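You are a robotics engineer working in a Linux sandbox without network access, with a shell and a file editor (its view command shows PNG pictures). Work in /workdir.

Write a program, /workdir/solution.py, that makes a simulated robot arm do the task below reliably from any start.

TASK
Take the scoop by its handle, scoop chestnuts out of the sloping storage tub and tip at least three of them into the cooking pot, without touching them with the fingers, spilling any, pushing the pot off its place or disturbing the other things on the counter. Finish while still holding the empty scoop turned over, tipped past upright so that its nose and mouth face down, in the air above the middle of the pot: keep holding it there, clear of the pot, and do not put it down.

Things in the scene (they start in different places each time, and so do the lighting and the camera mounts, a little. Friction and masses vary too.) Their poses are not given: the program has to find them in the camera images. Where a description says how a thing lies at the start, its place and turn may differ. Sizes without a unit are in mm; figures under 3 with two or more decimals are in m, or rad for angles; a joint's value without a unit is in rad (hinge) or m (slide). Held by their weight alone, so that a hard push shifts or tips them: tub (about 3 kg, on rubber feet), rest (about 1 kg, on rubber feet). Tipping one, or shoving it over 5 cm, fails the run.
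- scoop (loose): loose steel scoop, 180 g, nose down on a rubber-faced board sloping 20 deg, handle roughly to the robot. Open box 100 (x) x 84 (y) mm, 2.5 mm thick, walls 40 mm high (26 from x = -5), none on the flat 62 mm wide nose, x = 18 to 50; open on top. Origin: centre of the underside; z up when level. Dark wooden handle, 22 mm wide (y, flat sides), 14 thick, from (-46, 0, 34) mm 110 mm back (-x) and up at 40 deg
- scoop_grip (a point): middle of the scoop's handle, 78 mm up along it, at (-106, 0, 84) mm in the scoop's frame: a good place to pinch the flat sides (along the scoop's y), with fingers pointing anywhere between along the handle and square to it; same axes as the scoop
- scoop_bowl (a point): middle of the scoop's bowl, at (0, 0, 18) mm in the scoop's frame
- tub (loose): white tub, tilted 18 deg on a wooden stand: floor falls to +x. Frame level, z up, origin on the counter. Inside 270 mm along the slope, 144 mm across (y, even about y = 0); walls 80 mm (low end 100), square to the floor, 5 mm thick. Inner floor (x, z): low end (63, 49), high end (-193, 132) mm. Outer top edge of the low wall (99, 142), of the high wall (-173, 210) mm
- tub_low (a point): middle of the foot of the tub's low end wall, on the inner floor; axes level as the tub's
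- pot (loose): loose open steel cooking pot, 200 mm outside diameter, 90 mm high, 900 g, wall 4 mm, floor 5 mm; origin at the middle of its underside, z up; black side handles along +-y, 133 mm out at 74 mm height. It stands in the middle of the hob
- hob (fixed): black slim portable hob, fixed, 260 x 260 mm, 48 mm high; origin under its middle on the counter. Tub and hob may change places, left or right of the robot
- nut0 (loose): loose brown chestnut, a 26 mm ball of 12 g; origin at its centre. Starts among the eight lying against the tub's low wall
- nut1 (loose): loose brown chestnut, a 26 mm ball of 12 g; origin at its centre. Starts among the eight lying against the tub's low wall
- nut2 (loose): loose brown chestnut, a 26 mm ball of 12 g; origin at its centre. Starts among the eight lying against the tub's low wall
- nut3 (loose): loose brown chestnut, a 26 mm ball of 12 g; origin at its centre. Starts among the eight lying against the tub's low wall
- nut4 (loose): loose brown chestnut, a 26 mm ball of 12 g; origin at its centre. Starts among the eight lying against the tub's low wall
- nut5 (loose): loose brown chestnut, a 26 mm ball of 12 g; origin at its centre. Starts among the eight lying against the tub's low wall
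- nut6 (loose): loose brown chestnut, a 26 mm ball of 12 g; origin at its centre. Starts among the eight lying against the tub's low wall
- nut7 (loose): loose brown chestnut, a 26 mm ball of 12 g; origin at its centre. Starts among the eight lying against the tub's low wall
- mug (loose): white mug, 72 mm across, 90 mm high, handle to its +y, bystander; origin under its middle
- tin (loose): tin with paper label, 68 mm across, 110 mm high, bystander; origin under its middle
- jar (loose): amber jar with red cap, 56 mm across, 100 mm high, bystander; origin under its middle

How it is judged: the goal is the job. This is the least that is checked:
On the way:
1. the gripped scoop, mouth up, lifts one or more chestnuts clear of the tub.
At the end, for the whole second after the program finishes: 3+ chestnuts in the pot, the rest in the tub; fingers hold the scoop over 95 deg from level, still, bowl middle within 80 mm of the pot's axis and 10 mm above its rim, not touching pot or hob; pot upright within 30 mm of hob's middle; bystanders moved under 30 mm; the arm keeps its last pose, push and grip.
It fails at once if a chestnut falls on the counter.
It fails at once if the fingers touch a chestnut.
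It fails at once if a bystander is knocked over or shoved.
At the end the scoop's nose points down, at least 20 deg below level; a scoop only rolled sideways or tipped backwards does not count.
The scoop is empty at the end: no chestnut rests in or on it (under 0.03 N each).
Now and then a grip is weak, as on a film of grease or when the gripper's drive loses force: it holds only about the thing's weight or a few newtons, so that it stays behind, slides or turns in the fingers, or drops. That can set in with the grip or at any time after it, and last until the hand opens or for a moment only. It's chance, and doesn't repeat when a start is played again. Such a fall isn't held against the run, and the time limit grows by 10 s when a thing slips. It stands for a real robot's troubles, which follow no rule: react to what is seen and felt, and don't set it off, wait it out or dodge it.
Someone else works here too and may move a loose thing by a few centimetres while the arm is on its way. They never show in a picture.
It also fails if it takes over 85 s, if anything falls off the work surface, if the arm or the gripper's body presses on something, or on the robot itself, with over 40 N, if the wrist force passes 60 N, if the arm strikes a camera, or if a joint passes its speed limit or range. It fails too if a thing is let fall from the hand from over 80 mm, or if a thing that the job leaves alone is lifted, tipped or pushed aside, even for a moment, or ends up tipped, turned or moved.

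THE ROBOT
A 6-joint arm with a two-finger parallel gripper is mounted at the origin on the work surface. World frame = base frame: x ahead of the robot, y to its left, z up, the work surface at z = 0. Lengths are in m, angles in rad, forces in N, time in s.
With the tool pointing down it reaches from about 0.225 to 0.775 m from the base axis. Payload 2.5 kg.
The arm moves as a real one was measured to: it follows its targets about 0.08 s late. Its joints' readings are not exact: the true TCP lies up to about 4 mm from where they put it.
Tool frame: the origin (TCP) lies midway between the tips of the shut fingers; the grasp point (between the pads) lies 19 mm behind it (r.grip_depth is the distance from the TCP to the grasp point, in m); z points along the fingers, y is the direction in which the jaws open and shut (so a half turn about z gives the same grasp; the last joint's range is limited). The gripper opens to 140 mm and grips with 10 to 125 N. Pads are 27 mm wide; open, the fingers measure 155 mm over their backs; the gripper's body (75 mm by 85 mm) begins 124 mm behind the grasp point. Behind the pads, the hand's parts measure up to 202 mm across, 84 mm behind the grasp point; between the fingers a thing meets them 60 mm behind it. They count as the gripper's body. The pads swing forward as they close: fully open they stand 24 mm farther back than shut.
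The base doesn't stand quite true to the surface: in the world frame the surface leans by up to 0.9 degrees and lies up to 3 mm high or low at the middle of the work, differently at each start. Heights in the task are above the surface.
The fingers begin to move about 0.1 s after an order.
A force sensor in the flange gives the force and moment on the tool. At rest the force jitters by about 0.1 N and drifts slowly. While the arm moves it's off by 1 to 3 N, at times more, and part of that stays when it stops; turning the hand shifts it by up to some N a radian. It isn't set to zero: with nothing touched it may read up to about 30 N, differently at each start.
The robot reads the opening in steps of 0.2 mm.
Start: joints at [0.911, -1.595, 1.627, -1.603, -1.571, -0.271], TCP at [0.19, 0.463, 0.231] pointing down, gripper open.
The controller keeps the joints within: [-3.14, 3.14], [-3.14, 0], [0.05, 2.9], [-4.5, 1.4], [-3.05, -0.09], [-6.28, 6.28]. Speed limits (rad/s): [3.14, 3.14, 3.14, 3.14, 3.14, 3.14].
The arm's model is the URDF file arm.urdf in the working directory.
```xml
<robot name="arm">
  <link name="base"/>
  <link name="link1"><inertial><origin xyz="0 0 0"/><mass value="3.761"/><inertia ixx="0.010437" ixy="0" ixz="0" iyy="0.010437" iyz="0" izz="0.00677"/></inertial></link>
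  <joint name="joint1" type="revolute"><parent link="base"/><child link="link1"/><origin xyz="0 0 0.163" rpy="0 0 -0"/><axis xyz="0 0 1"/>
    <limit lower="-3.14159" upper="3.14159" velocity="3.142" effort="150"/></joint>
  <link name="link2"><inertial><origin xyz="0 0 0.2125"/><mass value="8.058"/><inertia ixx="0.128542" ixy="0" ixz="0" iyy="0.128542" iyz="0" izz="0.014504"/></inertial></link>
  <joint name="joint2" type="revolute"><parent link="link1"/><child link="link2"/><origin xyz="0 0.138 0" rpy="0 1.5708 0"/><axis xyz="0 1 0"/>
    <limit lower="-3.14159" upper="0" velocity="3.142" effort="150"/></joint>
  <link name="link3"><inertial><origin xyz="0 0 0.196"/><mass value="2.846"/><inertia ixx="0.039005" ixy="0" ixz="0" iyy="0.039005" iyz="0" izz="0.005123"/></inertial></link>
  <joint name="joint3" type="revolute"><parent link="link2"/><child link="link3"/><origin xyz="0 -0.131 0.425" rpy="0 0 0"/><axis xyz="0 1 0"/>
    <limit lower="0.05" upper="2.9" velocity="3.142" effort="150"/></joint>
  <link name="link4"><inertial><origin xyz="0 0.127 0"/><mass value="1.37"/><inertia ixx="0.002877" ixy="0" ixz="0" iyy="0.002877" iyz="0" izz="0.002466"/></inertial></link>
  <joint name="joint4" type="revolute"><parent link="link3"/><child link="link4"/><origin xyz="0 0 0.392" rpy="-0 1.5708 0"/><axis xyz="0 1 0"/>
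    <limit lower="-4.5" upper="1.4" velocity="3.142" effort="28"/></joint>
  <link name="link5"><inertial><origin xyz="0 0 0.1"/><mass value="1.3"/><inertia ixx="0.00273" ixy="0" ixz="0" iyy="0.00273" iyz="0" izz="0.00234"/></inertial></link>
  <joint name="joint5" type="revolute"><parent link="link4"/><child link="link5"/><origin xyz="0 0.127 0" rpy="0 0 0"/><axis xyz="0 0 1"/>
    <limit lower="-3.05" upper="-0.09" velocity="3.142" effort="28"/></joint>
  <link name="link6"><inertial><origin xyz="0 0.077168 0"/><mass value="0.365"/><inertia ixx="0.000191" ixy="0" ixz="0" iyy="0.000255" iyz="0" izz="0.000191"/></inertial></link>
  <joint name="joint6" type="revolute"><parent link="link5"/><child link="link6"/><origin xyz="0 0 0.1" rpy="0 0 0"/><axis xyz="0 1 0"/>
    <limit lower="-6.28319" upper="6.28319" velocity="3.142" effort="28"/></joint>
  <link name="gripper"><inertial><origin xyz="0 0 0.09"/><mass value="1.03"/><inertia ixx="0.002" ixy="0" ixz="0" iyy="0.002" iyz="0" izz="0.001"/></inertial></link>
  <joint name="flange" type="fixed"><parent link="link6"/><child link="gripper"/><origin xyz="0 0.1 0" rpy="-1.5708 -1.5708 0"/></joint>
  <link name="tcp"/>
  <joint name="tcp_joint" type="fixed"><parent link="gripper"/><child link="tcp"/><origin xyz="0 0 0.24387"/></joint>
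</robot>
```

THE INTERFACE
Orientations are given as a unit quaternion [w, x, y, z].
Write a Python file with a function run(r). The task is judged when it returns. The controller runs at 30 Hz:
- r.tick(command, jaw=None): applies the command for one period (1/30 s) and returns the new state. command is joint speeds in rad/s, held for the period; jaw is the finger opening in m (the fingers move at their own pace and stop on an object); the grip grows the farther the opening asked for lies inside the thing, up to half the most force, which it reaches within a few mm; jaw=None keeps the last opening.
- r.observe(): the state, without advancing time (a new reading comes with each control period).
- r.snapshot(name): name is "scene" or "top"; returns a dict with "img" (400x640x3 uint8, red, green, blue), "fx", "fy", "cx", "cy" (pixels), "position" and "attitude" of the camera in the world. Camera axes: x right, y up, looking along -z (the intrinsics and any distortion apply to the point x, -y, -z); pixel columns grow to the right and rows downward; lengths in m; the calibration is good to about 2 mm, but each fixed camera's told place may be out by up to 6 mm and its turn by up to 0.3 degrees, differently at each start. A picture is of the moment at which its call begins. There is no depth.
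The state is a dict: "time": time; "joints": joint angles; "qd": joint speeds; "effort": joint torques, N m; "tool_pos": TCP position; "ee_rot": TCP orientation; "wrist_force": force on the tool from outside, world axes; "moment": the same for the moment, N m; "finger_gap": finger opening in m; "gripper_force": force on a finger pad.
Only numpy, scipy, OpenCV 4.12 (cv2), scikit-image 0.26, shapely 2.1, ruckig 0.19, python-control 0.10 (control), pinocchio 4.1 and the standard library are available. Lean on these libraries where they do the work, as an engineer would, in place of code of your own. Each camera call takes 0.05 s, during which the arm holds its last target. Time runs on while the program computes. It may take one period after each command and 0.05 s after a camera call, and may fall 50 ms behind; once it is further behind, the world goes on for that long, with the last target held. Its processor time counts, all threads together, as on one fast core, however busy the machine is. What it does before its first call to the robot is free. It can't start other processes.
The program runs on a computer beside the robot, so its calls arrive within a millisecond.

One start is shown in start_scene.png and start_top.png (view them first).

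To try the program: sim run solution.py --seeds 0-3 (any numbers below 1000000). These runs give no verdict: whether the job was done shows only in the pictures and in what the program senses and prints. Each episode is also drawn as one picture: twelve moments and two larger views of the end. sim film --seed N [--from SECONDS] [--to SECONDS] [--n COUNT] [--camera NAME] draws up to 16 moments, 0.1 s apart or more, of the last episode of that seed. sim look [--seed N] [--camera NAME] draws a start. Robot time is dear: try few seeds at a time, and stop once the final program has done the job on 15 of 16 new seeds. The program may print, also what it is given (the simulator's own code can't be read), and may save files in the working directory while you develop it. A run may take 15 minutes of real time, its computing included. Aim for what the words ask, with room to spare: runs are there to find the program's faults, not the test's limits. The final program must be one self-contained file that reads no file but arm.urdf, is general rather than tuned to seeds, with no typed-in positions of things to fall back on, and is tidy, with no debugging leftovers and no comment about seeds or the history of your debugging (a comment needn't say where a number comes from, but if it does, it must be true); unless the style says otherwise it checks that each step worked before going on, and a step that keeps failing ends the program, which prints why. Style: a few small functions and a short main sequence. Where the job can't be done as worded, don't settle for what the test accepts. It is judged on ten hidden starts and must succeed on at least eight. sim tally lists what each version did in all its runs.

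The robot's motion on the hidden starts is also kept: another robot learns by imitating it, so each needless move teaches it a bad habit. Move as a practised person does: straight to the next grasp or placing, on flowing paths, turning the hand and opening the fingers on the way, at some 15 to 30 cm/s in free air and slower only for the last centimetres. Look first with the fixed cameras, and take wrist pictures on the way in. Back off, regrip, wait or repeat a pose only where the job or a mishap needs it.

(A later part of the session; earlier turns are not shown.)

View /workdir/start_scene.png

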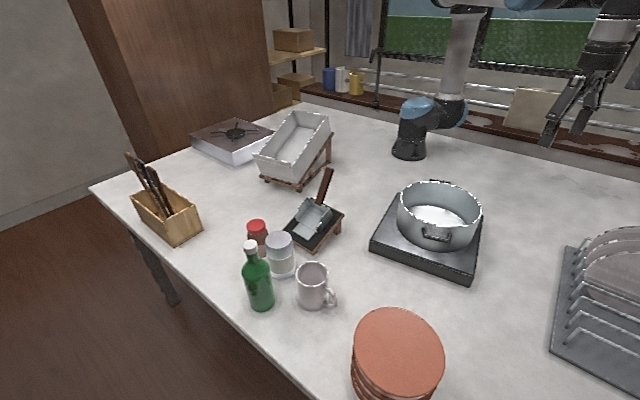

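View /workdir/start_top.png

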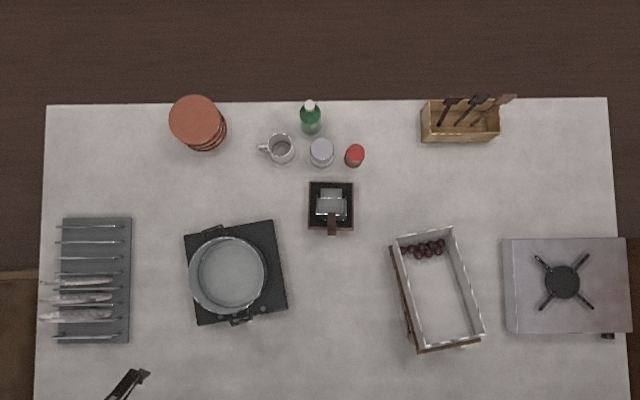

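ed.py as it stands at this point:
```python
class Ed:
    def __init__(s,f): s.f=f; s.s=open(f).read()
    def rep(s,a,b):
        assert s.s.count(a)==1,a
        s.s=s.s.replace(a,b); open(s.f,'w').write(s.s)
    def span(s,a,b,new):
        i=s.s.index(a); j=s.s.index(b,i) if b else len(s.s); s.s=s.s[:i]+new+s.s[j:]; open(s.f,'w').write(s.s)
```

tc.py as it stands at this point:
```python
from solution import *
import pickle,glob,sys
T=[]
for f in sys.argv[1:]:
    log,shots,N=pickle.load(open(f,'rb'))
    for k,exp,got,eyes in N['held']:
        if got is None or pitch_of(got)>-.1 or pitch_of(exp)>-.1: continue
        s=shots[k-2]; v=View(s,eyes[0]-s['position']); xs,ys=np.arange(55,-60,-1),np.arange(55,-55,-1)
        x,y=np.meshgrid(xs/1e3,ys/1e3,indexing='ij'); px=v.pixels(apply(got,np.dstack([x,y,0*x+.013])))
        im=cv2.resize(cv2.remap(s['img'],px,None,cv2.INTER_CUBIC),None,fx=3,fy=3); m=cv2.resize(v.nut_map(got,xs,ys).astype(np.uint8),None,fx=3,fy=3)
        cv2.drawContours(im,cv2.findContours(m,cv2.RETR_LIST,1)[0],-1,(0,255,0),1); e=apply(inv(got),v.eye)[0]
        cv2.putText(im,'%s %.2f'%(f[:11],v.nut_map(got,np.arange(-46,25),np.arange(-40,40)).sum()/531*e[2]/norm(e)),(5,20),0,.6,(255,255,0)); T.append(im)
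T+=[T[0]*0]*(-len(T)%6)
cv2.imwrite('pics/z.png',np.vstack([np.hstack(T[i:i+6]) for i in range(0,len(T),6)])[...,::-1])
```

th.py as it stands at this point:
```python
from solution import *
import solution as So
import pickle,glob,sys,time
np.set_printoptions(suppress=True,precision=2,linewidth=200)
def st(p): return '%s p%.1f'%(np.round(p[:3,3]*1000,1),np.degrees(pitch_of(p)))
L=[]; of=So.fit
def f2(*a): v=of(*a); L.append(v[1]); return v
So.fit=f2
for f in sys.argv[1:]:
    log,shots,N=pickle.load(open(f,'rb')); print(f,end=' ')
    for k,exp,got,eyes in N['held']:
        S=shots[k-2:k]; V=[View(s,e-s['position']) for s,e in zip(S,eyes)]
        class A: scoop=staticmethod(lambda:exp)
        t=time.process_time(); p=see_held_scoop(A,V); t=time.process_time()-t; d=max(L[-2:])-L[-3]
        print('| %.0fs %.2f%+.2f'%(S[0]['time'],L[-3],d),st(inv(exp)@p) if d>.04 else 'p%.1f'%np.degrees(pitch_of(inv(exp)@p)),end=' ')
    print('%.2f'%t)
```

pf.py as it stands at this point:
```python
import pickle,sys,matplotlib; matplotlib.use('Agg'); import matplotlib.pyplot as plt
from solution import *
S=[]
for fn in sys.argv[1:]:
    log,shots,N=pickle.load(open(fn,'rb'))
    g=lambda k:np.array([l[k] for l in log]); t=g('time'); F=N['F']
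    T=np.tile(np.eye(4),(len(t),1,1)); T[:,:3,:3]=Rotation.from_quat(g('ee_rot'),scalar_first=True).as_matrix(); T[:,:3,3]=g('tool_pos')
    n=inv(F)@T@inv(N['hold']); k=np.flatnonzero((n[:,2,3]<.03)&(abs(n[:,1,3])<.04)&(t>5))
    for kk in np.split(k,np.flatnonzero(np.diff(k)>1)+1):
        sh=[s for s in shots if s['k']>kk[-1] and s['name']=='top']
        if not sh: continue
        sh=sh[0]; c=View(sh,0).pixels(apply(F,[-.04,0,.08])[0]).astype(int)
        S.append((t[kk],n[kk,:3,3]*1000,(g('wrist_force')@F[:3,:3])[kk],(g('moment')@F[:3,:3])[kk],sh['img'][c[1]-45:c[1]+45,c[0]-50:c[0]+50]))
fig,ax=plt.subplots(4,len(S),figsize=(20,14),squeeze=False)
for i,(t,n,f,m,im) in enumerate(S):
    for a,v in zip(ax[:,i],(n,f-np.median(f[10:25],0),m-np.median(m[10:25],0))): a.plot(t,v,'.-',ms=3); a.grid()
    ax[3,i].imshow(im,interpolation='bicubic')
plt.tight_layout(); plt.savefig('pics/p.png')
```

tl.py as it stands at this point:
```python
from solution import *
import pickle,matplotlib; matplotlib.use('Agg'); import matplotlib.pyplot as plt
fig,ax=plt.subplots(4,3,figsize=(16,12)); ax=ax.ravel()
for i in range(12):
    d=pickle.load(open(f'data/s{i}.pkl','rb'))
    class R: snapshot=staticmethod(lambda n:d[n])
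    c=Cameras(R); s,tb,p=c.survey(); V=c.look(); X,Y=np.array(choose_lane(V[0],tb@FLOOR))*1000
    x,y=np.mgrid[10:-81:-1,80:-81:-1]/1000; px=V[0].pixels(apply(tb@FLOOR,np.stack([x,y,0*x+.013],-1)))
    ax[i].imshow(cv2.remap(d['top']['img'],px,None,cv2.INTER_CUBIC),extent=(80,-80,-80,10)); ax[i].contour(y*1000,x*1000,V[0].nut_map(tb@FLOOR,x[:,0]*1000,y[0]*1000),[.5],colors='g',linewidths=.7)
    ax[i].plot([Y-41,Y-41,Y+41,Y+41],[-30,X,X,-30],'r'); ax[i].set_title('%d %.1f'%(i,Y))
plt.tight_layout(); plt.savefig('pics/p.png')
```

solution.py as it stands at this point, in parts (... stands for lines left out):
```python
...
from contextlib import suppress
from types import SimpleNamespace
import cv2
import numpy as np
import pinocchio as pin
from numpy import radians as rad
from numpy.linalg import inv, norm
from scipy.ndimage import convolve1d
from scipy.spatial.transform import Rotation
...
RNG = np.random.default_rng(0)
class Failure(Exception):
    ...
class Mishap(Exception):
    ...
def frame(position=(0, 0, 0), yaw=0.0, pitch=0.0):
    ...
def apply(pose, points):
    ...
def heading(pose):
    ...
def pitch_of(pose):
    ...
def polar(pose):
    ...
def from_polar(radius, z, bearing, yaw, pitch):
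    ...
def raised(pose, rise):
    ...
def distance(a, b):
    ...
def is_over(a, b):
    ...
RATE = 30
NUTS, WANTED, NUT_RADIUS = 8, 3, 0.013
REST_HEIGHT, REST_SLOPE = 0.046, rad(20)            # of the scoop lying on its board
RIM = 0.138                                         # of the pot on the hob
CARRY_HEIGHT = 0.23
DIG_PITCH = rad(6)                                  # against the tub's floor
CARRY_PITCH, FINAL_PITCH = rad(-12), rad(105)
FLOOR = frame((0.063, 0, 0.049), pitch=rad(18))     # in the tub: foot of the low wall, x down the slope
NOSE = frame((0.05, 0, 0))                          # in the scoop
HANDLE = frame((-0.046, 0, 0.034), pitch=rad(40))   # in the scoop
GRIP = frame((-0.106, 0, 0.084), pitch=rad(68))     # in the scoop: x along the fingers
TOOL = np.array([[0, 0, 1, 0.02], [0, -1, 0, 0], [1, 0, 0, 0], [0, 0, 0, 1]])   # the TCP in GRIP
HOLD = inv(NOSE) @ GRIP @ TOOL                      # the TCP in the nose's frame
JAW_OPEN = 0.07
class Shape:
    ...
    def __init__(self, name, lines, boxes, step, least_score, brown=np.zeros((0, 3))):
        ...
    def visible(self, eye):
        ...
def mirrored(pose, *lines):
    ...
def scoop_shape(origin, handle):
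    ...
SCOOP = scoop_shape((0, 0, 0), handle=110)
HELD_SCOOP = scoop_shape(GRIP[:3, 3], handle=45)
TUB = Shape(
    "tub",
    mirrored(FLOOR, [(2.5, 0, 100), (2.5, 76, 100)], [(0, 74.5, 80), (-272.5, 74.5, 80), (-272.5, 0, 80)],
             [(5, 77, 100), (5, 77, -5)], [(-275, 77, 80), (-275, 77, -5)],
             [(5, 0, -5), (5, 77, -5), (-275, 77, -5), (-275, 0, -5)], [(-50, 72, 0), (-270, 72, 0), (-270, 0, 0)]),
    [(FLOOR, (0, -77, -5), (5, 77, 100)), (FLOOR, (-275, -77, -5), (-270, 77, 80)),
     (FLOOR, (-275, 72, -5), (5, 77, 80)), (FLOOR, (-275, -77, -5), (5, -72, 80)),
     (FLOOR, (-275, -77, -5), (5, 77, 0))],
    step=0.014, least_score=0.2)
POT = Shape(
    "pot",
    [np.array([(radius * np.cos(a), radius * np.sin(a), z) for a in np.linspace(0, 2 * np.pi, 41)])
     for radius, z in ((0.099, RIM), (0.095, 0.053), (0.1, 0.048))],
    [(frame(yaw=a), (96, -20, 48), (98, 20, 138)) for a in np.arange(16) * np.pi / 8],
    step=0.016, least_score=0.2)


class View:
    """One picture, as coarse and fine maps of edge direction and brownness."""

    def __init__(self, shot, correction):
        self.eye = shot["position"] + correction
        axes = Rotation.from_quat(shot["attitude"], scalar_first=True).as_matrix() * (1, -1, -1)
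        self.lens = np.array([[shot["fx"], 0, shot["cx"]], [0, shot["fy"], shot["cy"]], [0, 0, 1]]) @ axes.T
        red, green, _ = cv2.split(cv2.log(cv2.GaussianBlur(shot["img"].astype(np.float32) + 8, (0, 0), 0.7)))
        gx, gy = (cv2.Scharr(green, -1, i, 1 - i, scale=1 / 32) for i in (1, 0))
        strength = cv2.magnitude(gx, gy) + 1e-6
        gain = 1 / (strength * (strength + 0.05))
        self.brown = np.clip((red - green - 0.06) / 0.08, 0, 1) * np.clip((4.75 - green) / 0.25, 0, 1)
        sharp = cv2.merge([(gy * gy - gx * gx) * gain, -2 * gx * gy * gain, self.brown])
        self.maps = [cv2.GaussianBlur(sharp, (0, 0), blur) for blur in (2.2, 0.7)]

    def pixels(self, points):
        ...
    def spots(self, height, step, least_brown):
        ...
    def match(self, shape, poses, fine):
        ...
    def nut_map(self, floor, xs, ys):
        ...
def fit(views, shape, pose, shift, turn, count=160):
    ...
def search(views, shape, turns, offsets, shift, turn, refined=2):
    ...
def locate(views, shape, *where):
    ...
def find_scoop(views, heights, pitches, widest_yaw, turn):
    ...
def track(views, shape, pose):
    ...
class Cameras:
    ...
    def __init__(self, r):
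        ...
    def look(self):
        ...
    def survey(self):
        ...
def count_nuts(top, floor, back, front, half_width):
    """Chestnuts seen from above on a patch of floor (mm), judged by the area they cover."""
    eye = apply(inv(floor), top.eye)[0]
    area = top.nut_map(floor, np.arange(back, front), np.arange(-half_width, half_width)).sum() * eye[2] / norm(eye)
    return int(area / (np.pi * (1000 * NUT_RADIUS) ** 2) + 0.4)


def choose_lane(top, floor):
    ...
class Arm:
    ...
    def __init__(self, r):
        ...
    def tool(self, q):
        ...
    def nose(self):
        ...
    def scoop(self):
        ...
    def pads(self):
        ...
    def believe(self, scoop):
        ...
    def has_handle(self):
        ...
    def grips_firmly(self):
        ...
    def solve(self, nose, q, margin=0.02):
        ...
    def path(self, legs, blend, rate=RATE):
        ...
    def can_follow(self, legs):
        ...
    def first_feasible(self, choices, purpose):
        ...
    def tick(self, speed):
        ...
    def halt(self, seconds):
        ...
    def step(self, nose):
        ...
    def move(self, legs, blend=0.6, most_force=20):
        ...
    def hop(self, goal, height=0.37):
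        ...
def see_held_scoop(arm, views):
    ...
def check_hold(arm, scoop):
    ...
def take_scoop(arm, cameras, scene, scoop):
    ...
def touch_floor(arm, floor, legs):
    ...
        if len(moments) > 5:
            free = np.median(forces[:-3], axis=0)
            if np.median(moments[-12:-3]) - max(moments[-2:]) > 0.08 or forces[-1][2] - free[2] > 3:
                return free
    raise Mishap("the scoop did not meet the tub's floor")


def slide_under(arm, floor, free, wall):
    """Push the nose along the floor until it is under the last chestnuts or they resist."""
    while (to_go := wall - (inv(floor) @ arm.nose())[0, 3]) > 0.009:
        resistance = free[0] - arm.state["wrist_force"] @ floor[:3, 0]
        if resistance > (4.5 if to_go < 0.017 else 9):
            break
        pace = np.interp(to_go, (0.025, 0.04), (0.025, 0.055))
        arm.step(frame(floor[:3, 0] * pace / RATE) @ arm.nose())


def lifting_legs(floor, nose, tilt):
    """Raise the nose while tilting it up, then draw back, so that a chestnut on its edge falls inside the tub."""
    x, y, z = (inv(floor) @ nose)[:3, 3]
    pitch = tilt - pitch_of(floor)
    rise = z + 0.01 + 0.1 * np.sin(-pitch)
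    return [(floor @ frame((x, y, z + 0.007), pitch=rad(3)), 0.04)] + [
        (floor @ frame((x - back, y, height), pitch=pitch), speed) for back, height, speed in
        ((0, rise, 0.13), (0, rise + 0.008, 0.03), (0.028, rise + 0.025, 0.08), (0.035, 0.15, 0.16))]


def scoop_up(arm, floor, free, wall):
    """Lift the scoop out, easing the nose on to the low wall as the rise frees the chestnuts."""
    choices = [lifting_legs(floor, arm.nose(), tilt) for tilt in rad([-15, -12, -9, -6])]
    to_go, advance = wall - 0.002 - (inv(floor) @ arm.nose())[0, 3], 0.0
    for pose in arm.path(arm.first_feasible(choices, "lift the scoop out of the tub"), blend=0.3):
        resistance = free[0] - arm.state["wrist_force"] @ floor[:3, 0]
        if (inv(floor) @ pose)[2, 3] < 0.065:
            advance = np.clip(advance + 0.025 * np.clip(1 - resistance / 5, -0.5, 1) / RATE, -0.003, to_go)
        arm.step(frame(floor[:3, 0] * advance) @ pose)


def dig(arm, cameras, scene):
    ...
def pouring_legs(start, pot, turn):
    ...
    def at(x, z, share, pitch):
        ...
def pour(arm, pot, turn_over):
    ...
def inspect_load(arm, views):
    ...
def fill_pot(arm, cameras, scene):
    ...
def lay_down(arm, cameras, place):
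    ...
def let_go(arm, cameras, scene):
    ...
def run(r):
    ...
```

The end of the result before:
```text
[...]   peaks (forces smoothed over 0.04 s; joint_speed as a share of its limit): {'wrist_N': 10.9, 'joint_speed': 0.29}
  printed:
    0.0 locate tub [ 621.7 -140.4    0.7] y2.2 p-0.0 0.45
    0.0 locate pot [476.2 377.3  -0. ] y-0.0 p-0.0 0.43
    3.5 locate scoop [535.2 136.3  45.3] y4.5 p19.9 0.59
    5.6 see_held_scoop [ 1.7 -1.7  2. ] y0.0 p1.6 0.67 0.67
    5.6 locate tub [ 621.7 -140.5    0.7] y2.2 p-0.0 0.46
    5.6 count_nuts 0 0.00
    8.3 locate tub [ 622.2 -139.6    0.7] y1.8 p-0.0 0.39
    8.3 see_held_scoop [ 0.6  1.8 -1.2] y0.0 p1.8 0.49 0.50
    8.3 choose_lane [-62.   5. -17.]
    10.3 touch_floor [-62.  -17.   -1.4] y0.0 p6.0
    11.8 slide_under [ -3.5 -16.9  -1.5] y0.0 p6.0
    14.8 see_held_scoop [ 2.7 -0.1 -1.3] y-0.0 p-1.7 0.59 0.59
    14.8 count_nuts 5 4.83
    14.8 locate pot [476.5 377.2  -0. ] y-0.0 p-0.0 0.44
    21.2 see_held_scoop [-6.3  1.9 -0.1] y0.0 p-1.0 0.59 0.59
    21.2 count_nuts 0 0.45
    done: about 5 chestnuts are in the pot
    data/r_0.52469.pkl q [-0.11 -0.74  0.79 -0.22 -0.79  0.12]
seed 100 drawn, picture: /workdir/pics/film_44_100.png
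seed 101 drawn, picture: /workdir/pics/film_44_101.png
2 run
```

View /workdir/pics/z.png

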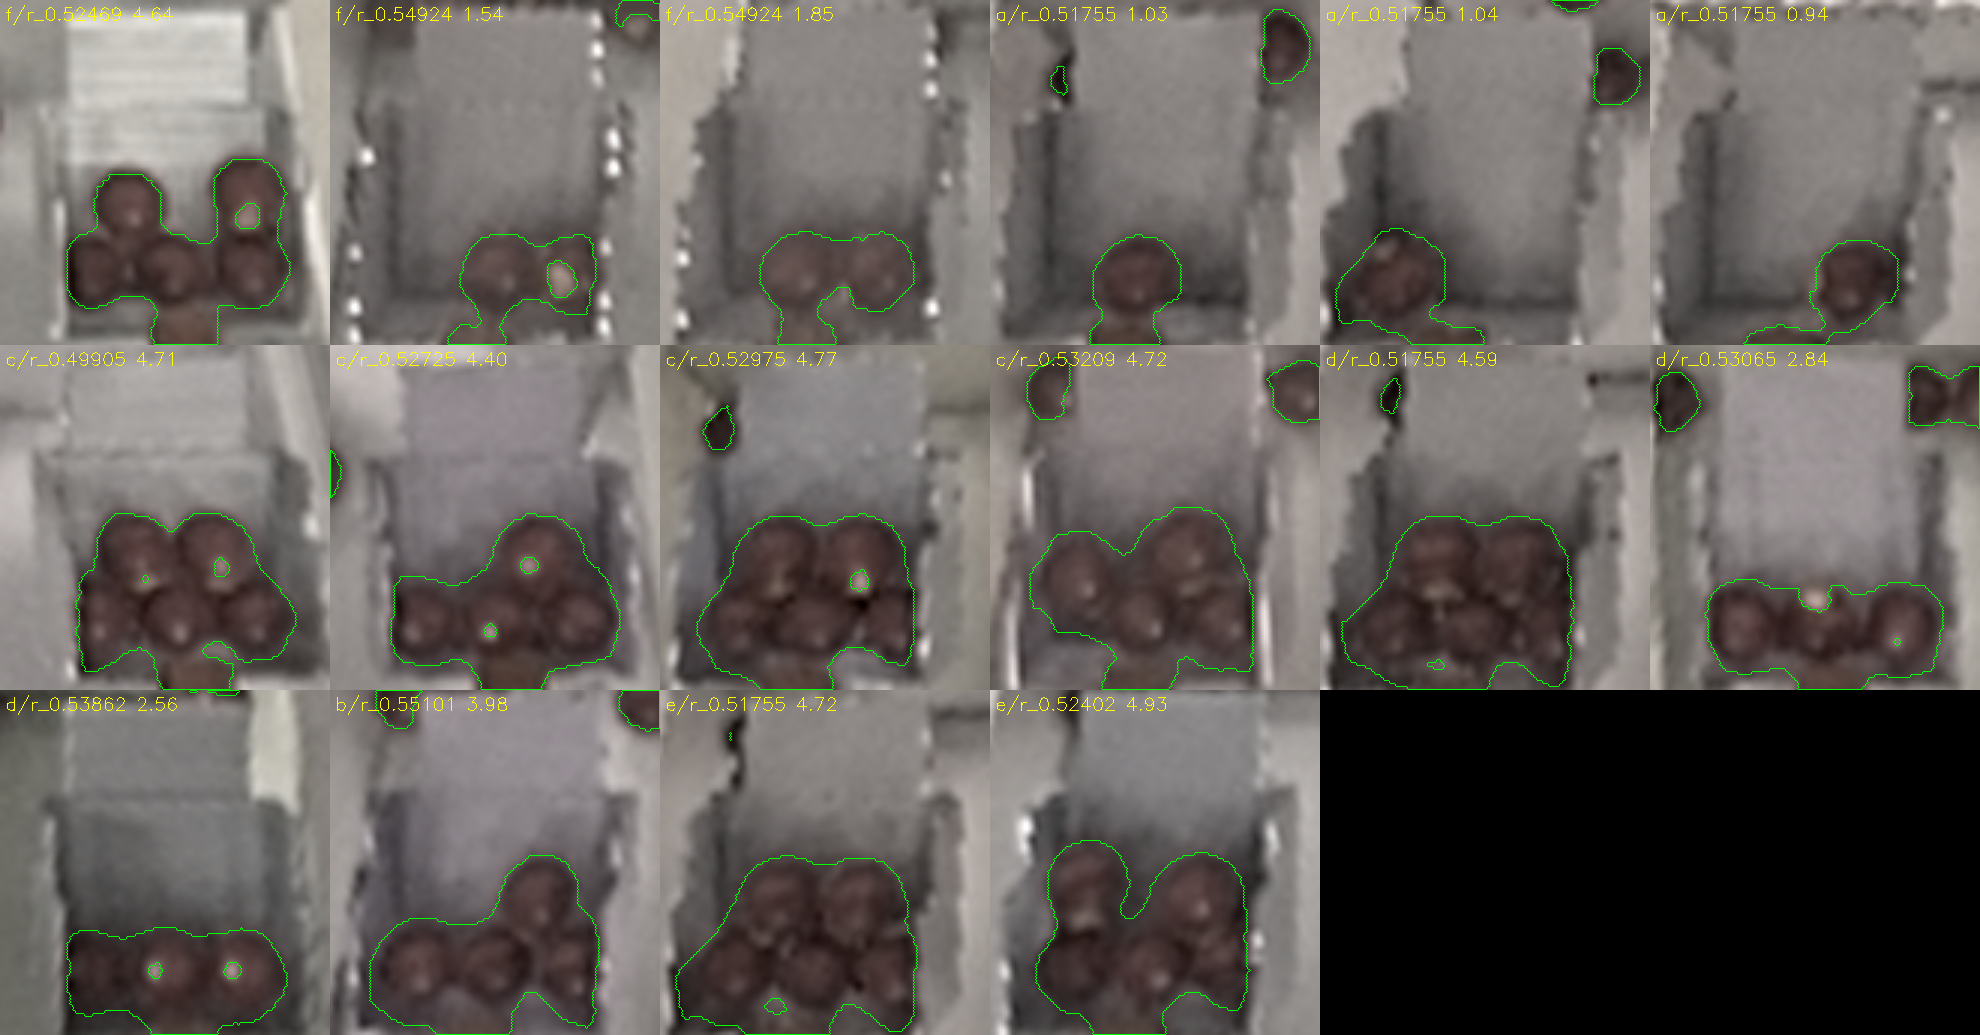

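```bash
cd /workdir; cat > tl.py <<'E'
from solution import *
import pickle,matplotlib; matplotlib.use('Agg'); import matplotlib.pyplot as plt
D=[pickle.load(open(f'data/s{i}.pkl','rb')) for i in range(12)]
for f in('f/r_0.54924.pkl','f/r_0.52469.pkl'):
    sh=pickle.load(open(f,'rb'))[1]; D.append(dict(top=sh[0],scene=sh[1],hov=sh[6]))
fig,ax=plt.subplots(4,4,figsize=(18,12)); ax=ax.ravel(); k=0
for i,d in enumerate(D):
    class R: snapshot=staticmethod(lambda n:d[n])
    c=Cameras(R); S=c.survey(); V=c.look()
    x,y=np.mgrid[15:-101:-1,80:-81:-1]/1000; px=V[0].pixels(apply(S.tub@FLOOR,np.stack([x,y,0*x+.013],-1)))
    for n in('top','hov'):
        if n not in d: continue
        L=cv2.remap(cv2.log(cv2.GaussianBlur(d[n]['img'].astype(np.float32)+8,(0,0),.7)),px,None,1); rg=L[...,0]-L[...,1]
        h=(x<-.003)&(x>-.025)&(abs(y)<.045); b=(x<-.055)&(x>-.07)&(abs(y)<.045)
        print(i,n,'nut',np.percentile(rg[h],[10,50,90]).round(2),'bg %.2f'%np.median(rg[b]),'G %.2f %.2f'%(np.median(L[...,1][h]),np.median(L[...,1][b])))
        ax[k].imshow(cv2.remap(d[n]['img'],px,None,2),extent=(80,-80,-100,15)); ax[k].contour(y*1e3,x*1e3,rg,[.108],colors='g',linewidths=.7); ax[k].contour(y*1e3,x*1e3,rg,[(np.median(rg[h])+np.median(rg[b]))/2],colors='y',linewidths=.7); ax[k].set_title(f'{i} {n}'); k+=1
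plt.tight_layout(); plt.savefig('pics/p.png')
E
python tl.py
```

View /workdir/pics/p.png

```text
0 top nut [0.17 0.23 0.29] bg 0.03 G 3.96 5.16
1 top nut [0.16 0.22 0.3 ] bg 0.01 G 3.92 4.95
2 top nut [0.18 0.25 0.28] bg 0.04 G 3.92 5.10
3 top nut [0.11 0.25 0.31] bg 0.02 G 4.07 5.28
4 top nut [0.17 0.24 0.28] bg 0.03 G 4.09 5.23
5 top nut [0.12 0.23 0.27] bg 0.04 G 4.04 5.07
6 top nut [0.13 0.17 0.2 ] bg 0.05 G 4.26 5.15
7 top nut [0.18 0.24 0.27] bg 0.03 G 4.12 5.26
8 top nut [0.18 0.24 0.29] bg 0.04 G 3.97 5.11
9 top nut [0.18 0.23 0.27] bg 0.04 G 4.03 5.12
10 top nut [0.12 0.15 0.17] bg 0.03 G 4.35 5.23
11 top nut [0.21 0.24 0.3 ] bg 0.03 G 4.02 5.21
12 top nut [0.09 0.11 0.14] bg 0.03 G 4.33 5.16
12 hov nut [0.09 0.12 0.14] bg 0.03 G 4.33 5.17
13 top nut [0.15 0.24 0.27] bg 0.02 G 4.16 5.26
13 hov nut [0.15 0.24 0.27] bg 0.02 G 4.19 5.29
```

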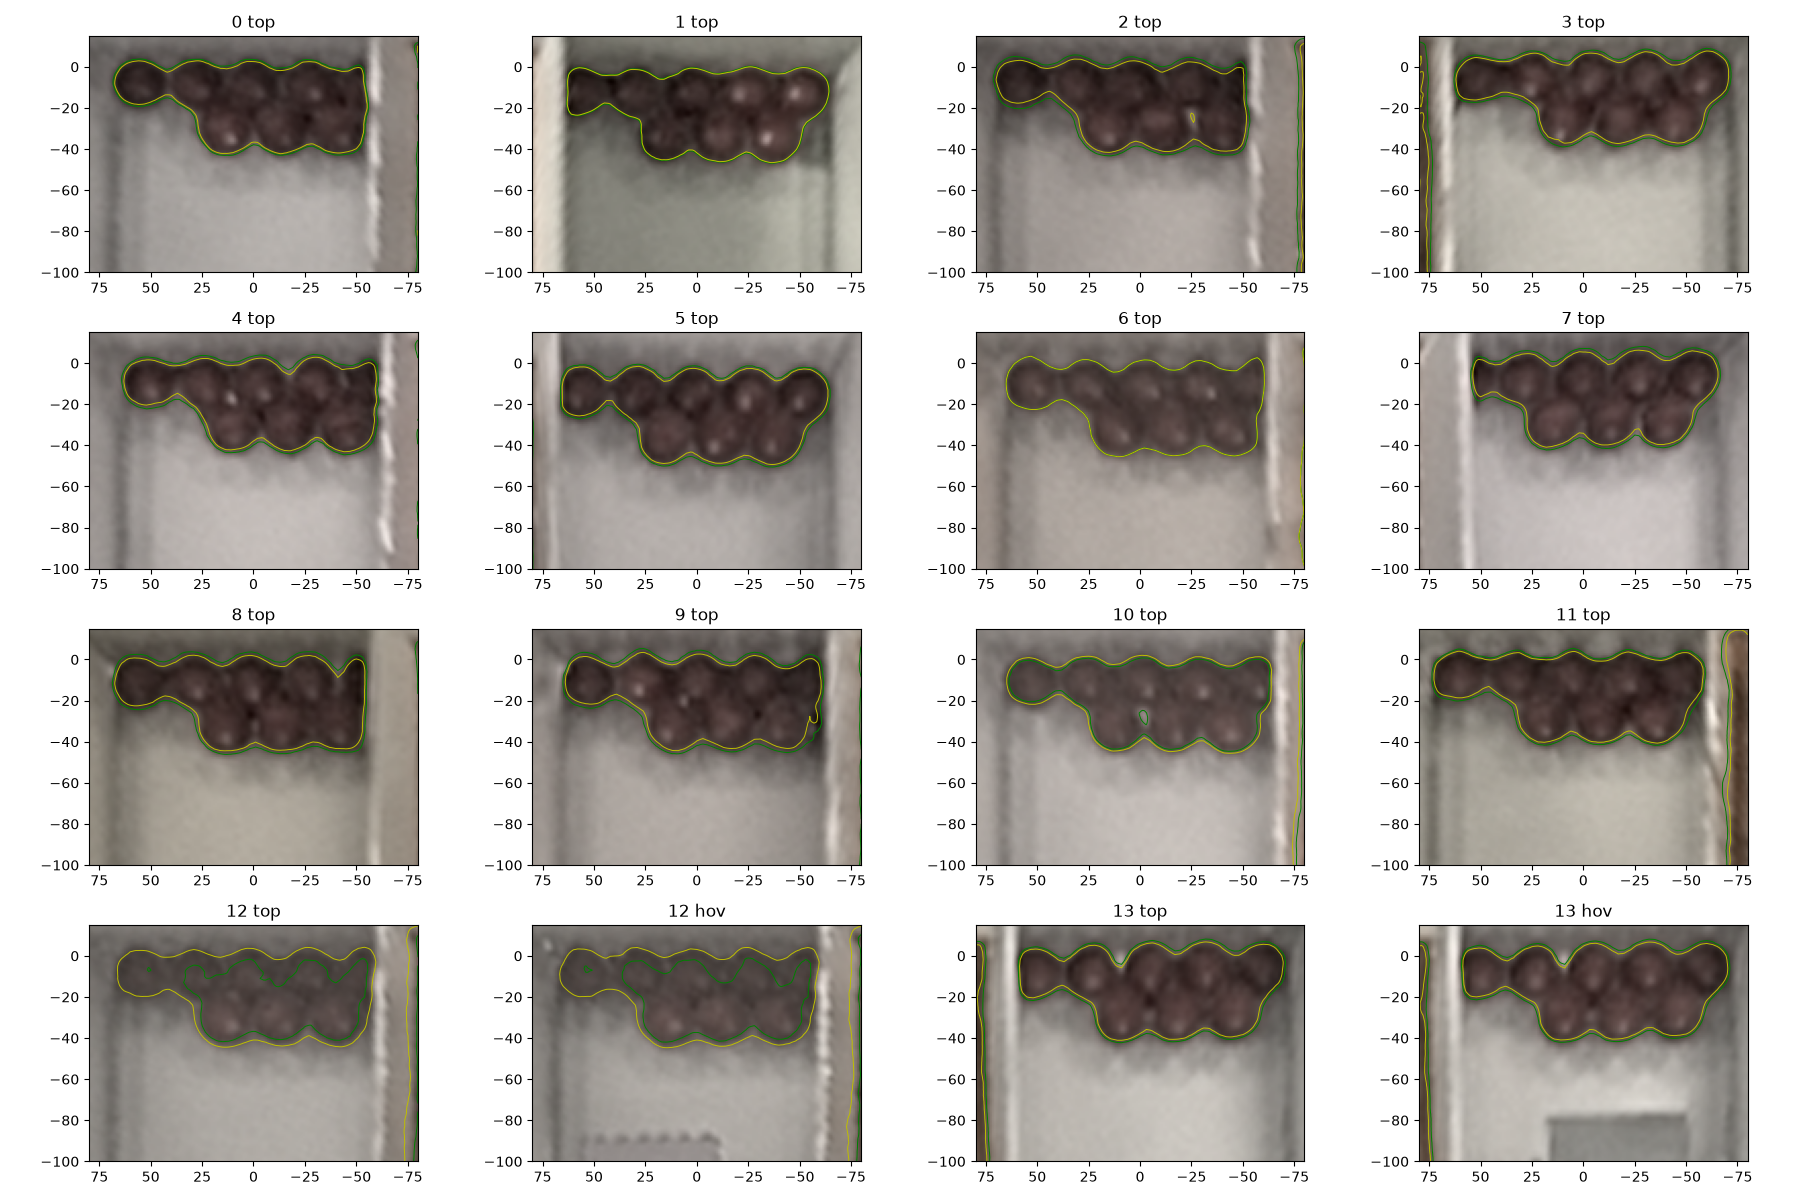

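```bash
cd /workdir; python - <<'E'
from ed import Ed
e=Ed('solution.py')
e.rep("class View:",'''def dehazed(image, black=24):
    """The picture less any even veil that lifts its darkest parts above black."""
    sample = image[::4, ::4].reshape(-1, 3)
    veil = sample.mean(0)
    share = np.clip((np.percentile(sample[:, 1], 0.3) - black) / (veil[1] - black), 0, 0.6)
    return (image - np.float32(share * veil)) / np.float32(1 - share)


class View:''')
e.rep('shot["img"].astype(np.float32) + 8','dehazed(shot["img"]).clip(0) + 8')
e.rep("** 2) + 0.4)","** 2))"); e.rep("return int(area","return round(area")
e.span("def slide_under","def lifting_legs",'''def slide_under(arm, floor, free, wall):
    """Push the nose along the floor, under the chestnuts, until they or the low wall resist."""
    while (to_go := wall - (inv(floor) @ arm.nose())[0, 3]) > -0.004:
        resistance = free[0] - arm.state["wrist_force"] @ floor[:3, 0]
        if resistance > (4.5 if to_go < 0.019 else 9):
            break
        pace = np.interp(to_go, (0.002, 0.008, 0.025, 0.04), (0.014, 0.025, 0.025, 0.055))
        arm.step(frame(floor[:3, 0] * pace / RATE) @ arm.nose())


''')
e.span("    to_go, advance = wall","def dig",'''    start = (inv(floor) @ arm.nose())[:3, 3]
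    advance, farthest = 0.0, wall + 0.005 - start[0]
    for pose in arm.path(arm.first_feasible(choices, "lift the scoop out of the tub"), blend=0.3):
        resistance = free[0] - arm.state["wrist_force"] @ floor[:3, 0]
        risen = (inv(floor) @ pose)[2, 3] - start[2]
        if risen < 0.022:
            advance = min(advance + 0.025 * np.clip(1 - resistance / 4.5, -0.5, 1) / RATE, farthest)
        elif risen < 0.028 or (risen < 0.065 and resistance > 4):
            advance -= 0.012 / RATE
        arm.step(frame(floor[:3, 0] * advance) @ pose)


''')
t=Ed('tl.py'); t.rep("d[n]['img'].astype(np.float32)","dehazed(d[n]['img']).clip(0)"); t.rep("print(i,n,","print(i,n,[np.percentile(d[q]['img'][::4,::4,1],.3) for q in (n,'scene')],choose_lane(V[0],S.tub@FLOOR)*1000,")
E
python tl.py;  python tc.py f/* a/r_0.51755.pkl c/* d/* b/r_0.55101.pkl e/*; OMP_NUM_THREADS=1 python th.py c/* f/*; rm data/r_*; cat solution.py wrap.py > dev.py; sim run dev.py --seeds 100-102 | grep -v locate; python pf.py data/r_*
```

View /workdir/pics/p.png

View /workdir/pics/z.png

```text
0 top [np.float64(31.997), np.float64(25.0)] [-64.   1. -14.] nut [0.19 0.26 0.34] bg 0.02 G 3.83 5.19
1 top [np.float64(23.0), np.float64(18.997)] [-67.  -3. -12.] nut [0.16 0.22 0.3 ] bg 0.01 G 3.92 4.95
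2 top [np.float64(33.0), np.float64(21.0)] [-64.   2. -12.] nut [0.2  0.29 0.35] bg 0.04 G 3.74 5.12
3 top [np.float64(14.0), np.float64(19.0)] [-59.   6. -19.] nut [0.11 0.25 0.31] bg 0.02 G 4.07 5.28
4 top [np.float64(31.0), np.float64(25.0)] [-65.   1. -20.] nut [0.17 0.27 0.32] bg 0.03 G 3.99 5.26
5 top [np.float64(30.0), np.float64(16.0)] [-71.  -4. -12.] nut [0.13 0.25 0.31] bg 0.03 G 3.95 5.08
6 top [np.float64(20.0), np.float64(24.0)] [-65.  -1. -17.] nut [0.13 0.17 0.2 ] bg 0.05 G 4.26 5.15
7 top [np.float64(36.0), np.float64(28.997)] [-63.   5. -10.] nut [0.21 0.29 0.33] bg 0.03 G 3.95 5.30
8 top [np.float64(27.0), np.float64(30.0)] [-67.   1. -14.] nut [0.19 0.25 0.3 ] bg 0.04 G 3.93 5.12
9 top [np.float64(34.0), np.float64(22.0)] [-67.   2. -18.] nut [0.2  0.28 0.34] bg 0.04 G 3.87 5.15
10 top [np.float64(51.0), np.float64(25.0)] [-66.  -1. -18.] nut [0.15 0.21 0.25] bg 0.02 G 4.05 5.33
11 top [np.float64(35.0), np.float64(13.997)] [-62.   2.  -9.] nut [0.24 0.29 0.39] bg 0.02 G 3.84 5.25
12 top [np.float64(46.0), np.float64(30.0)] [-63.  -2. -13.] nut [0.1  0.14 0.17] bg 0.02 G 4.10 5.23
12 hov [np.float64(47.0), np.float64(30.0)] [-63.  -2. -13.] nut [0.1  0.15 0.19] bg 0.02 G 4.09 5.25
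13 top [np.float64(37.997), np.float64(31.0)] [-62.   5. -18.] nut [0.17 0.3  0.36] bg 0.02 G 3.97 5.30
13 hov [np.float64(42.997), np.float64(31.0)] [-62.   5. -18.] nut [0.18 0.33 0.41] bg 0.01 G 3.92 5.36
c/r_0.49905.pkl | 6s 0.66+0.00 p2.9 | 9s 0.55-0.00 p0.1 | 15s 0.61-0.00 p-1.5 | 22s 0.53-0.00 p-2.7 0.06
c/r_0.52725.pkl | 6s 0.58+0.00 p3.3 | 8s 0.51-0.00 p2.3 | 15s 0.65+0.00 p1.5 | 22s 0.54+0.00 p0.8 0.06
c/r_0.52975.pkl | 6s 0.47+0.00 p0.5 | 10s 0.51+0.00 p-1.8 | 16s 0.55+0.00 p-2.7 | 23s 0.34+0.10 [-47.6   4.9 -20.2] p17.9 0.06
c/r_0.53209.pkl | 6s 0.45-0.00 p1.9 | 9s 0.52-0.00 p-0.7 | 16s 0.54-0.00 p-2.6 | 22s 0.37+0.01 p1.0 0.06
f/r_0.52469.pkl | 6s 0.68-0.00 p1.7 | 8s 0.51+0.00 p1.9 | 15s 0.62-0.00 p-1.6 | 21s 0.60+0.00 p-0.8 0.06
f/r_0.54924.pkl | 6s 0.61+0.01 p3.0 | 9s 0.53-0.00 p-2.4 | 15s 0.49+0.00 p2.4 | 23s 0.55+0.00 p1.6 | 29s 0.53+0.00 p3.3 | 36s 0.41+0.00 p-1.0 0.06
seed 100: ran (23.57 s, 0.57 s of it while the program computed)
  peaks (forces smoothed over 0.04 s; joint_speed as a share of its limit): {'wrist_N': 9.93, 'joint_speed': 0.42}
  printed:
    6.1 see_held_scoop [ 1.1 -3.6  5.8] y0.0 p2.6 0.60 0.62
    6.1 count_nuts 0 0.00
    8.9 see_held_scoop [ 8.1 -3.3  5.1] y0.0 p-2.4 0.53 0.53
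    8.9 choose_lane [-63.  -1. -13.]
    10.4 touch_floor [-63.  -13.    7.6] y-0.0 p6.0
    12.6 slide_under [  3.1 -13.1   7.5] y-0.0 p6.0
    15.5 see_held_scoop [ 8.  -2.6  3.2] y0.0 p-2.0 0.50 0.50
    15.5 count_nuts 5 5.54
    22.1 see_held_scoop [ 1.8 -0.5 -6.5] y-0.0 p1.1 0.38 0.38
    22.1 count_nuts 1 1.31
    done: about 5 chestnuts are in the pot
    data/r_0.54924.pkl q [-0.06 -0.76  0.86 -0.63 -2.9  -0.51]
seed 101: ran (22.59 s, 0.59 s of it while the program computed)
  peaks (forces smoothed over 0.04 s; joint_speed as a share of its limit): {'wrist_N': 9.16, 'joint_speed': 0.29}
  printed:
    5.6 see_held_scoop [ 1.7 -1.5  1.8] y0.0 p1.6 0.68 0.68
    5.6 count_nuts 0 0.00
    8.3 see_held_scoop [ 0.4  1.9 -0.7] y-0.0 p1.3 0.50 0.50
    8.3 choose_lane [-62.   6. -18.]
    10.3 touch_floor [-62.  -18.   -0.2] y0.0 p6.0
    11.8 slide_under [ -2.9 -17.9  -0.3] y0.0 p6.0
    14.7 see_held_scoop [-1.5 -1.5 -7.5] y0.0 p1.1 0.61 0.61
    14.7 count_nuts 4 4.02
    21.1 see_held_scoop [-9.1  1.6 -4.7] y0.0 p0.5 0.59 0.59
    21.1 count_nuts 1 1.42
    done: about 4 chestnuts are in the pot
    data/r_0.52469.pkl q [-0.11 -0.74  0.79 -0.22 -0.79  0.12]
seed 102: ran (23.59 s, 0.59 s of it while the program computed)
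  peaks (forces smoothed over 0.04 s; joint_speed as a share of its limit): {'wrist_N': 10.14, 'joint_speed': 0.43}
  printed:
    5.9 see_held_scoop [ 1.3 -2.8  1.3] y0.0 p-3.9 0.54 0.54
    5.9 count_nuts 0 0.00
    9.0 see_held_scoop [ 2.4 -0.8  8.9] y0.0 p-0.4 0.55 0.55
    9.0 choose_lane [-65.   0. -13.]
    10.9 touch_floor [-65.  -13.    0.5] y-0.0 p6.0
    12.5 slide_under [ -5.3 -13.1   0.5] y-0.0 p6.0
    15.4 see_held_scoop [7.8 0.  1.8] y-0.0 p-2.3 0.63 0.63
    15.4 count_nuts 4 5.01
    22.1 see_held_scoop [ 0.4 -6.2  2.1] y0.0 p-2.6 0.36 0.32
    22.1 count_nuts 2 1.76
    done: about 4 chestnuts are in the pot
    data/r_0.55278.pkl q [-0.04 -0.92  1.1  -0.46 -2.68 -0.25]
seed 100 drawn, picture: /workdir/pics/film_47_100.png
seed 101 drawn, picture: /workdir/pics/film_47_101.png
seed 102 drawn, picture: /workdir/pics/film_47_102.png
3 run
```

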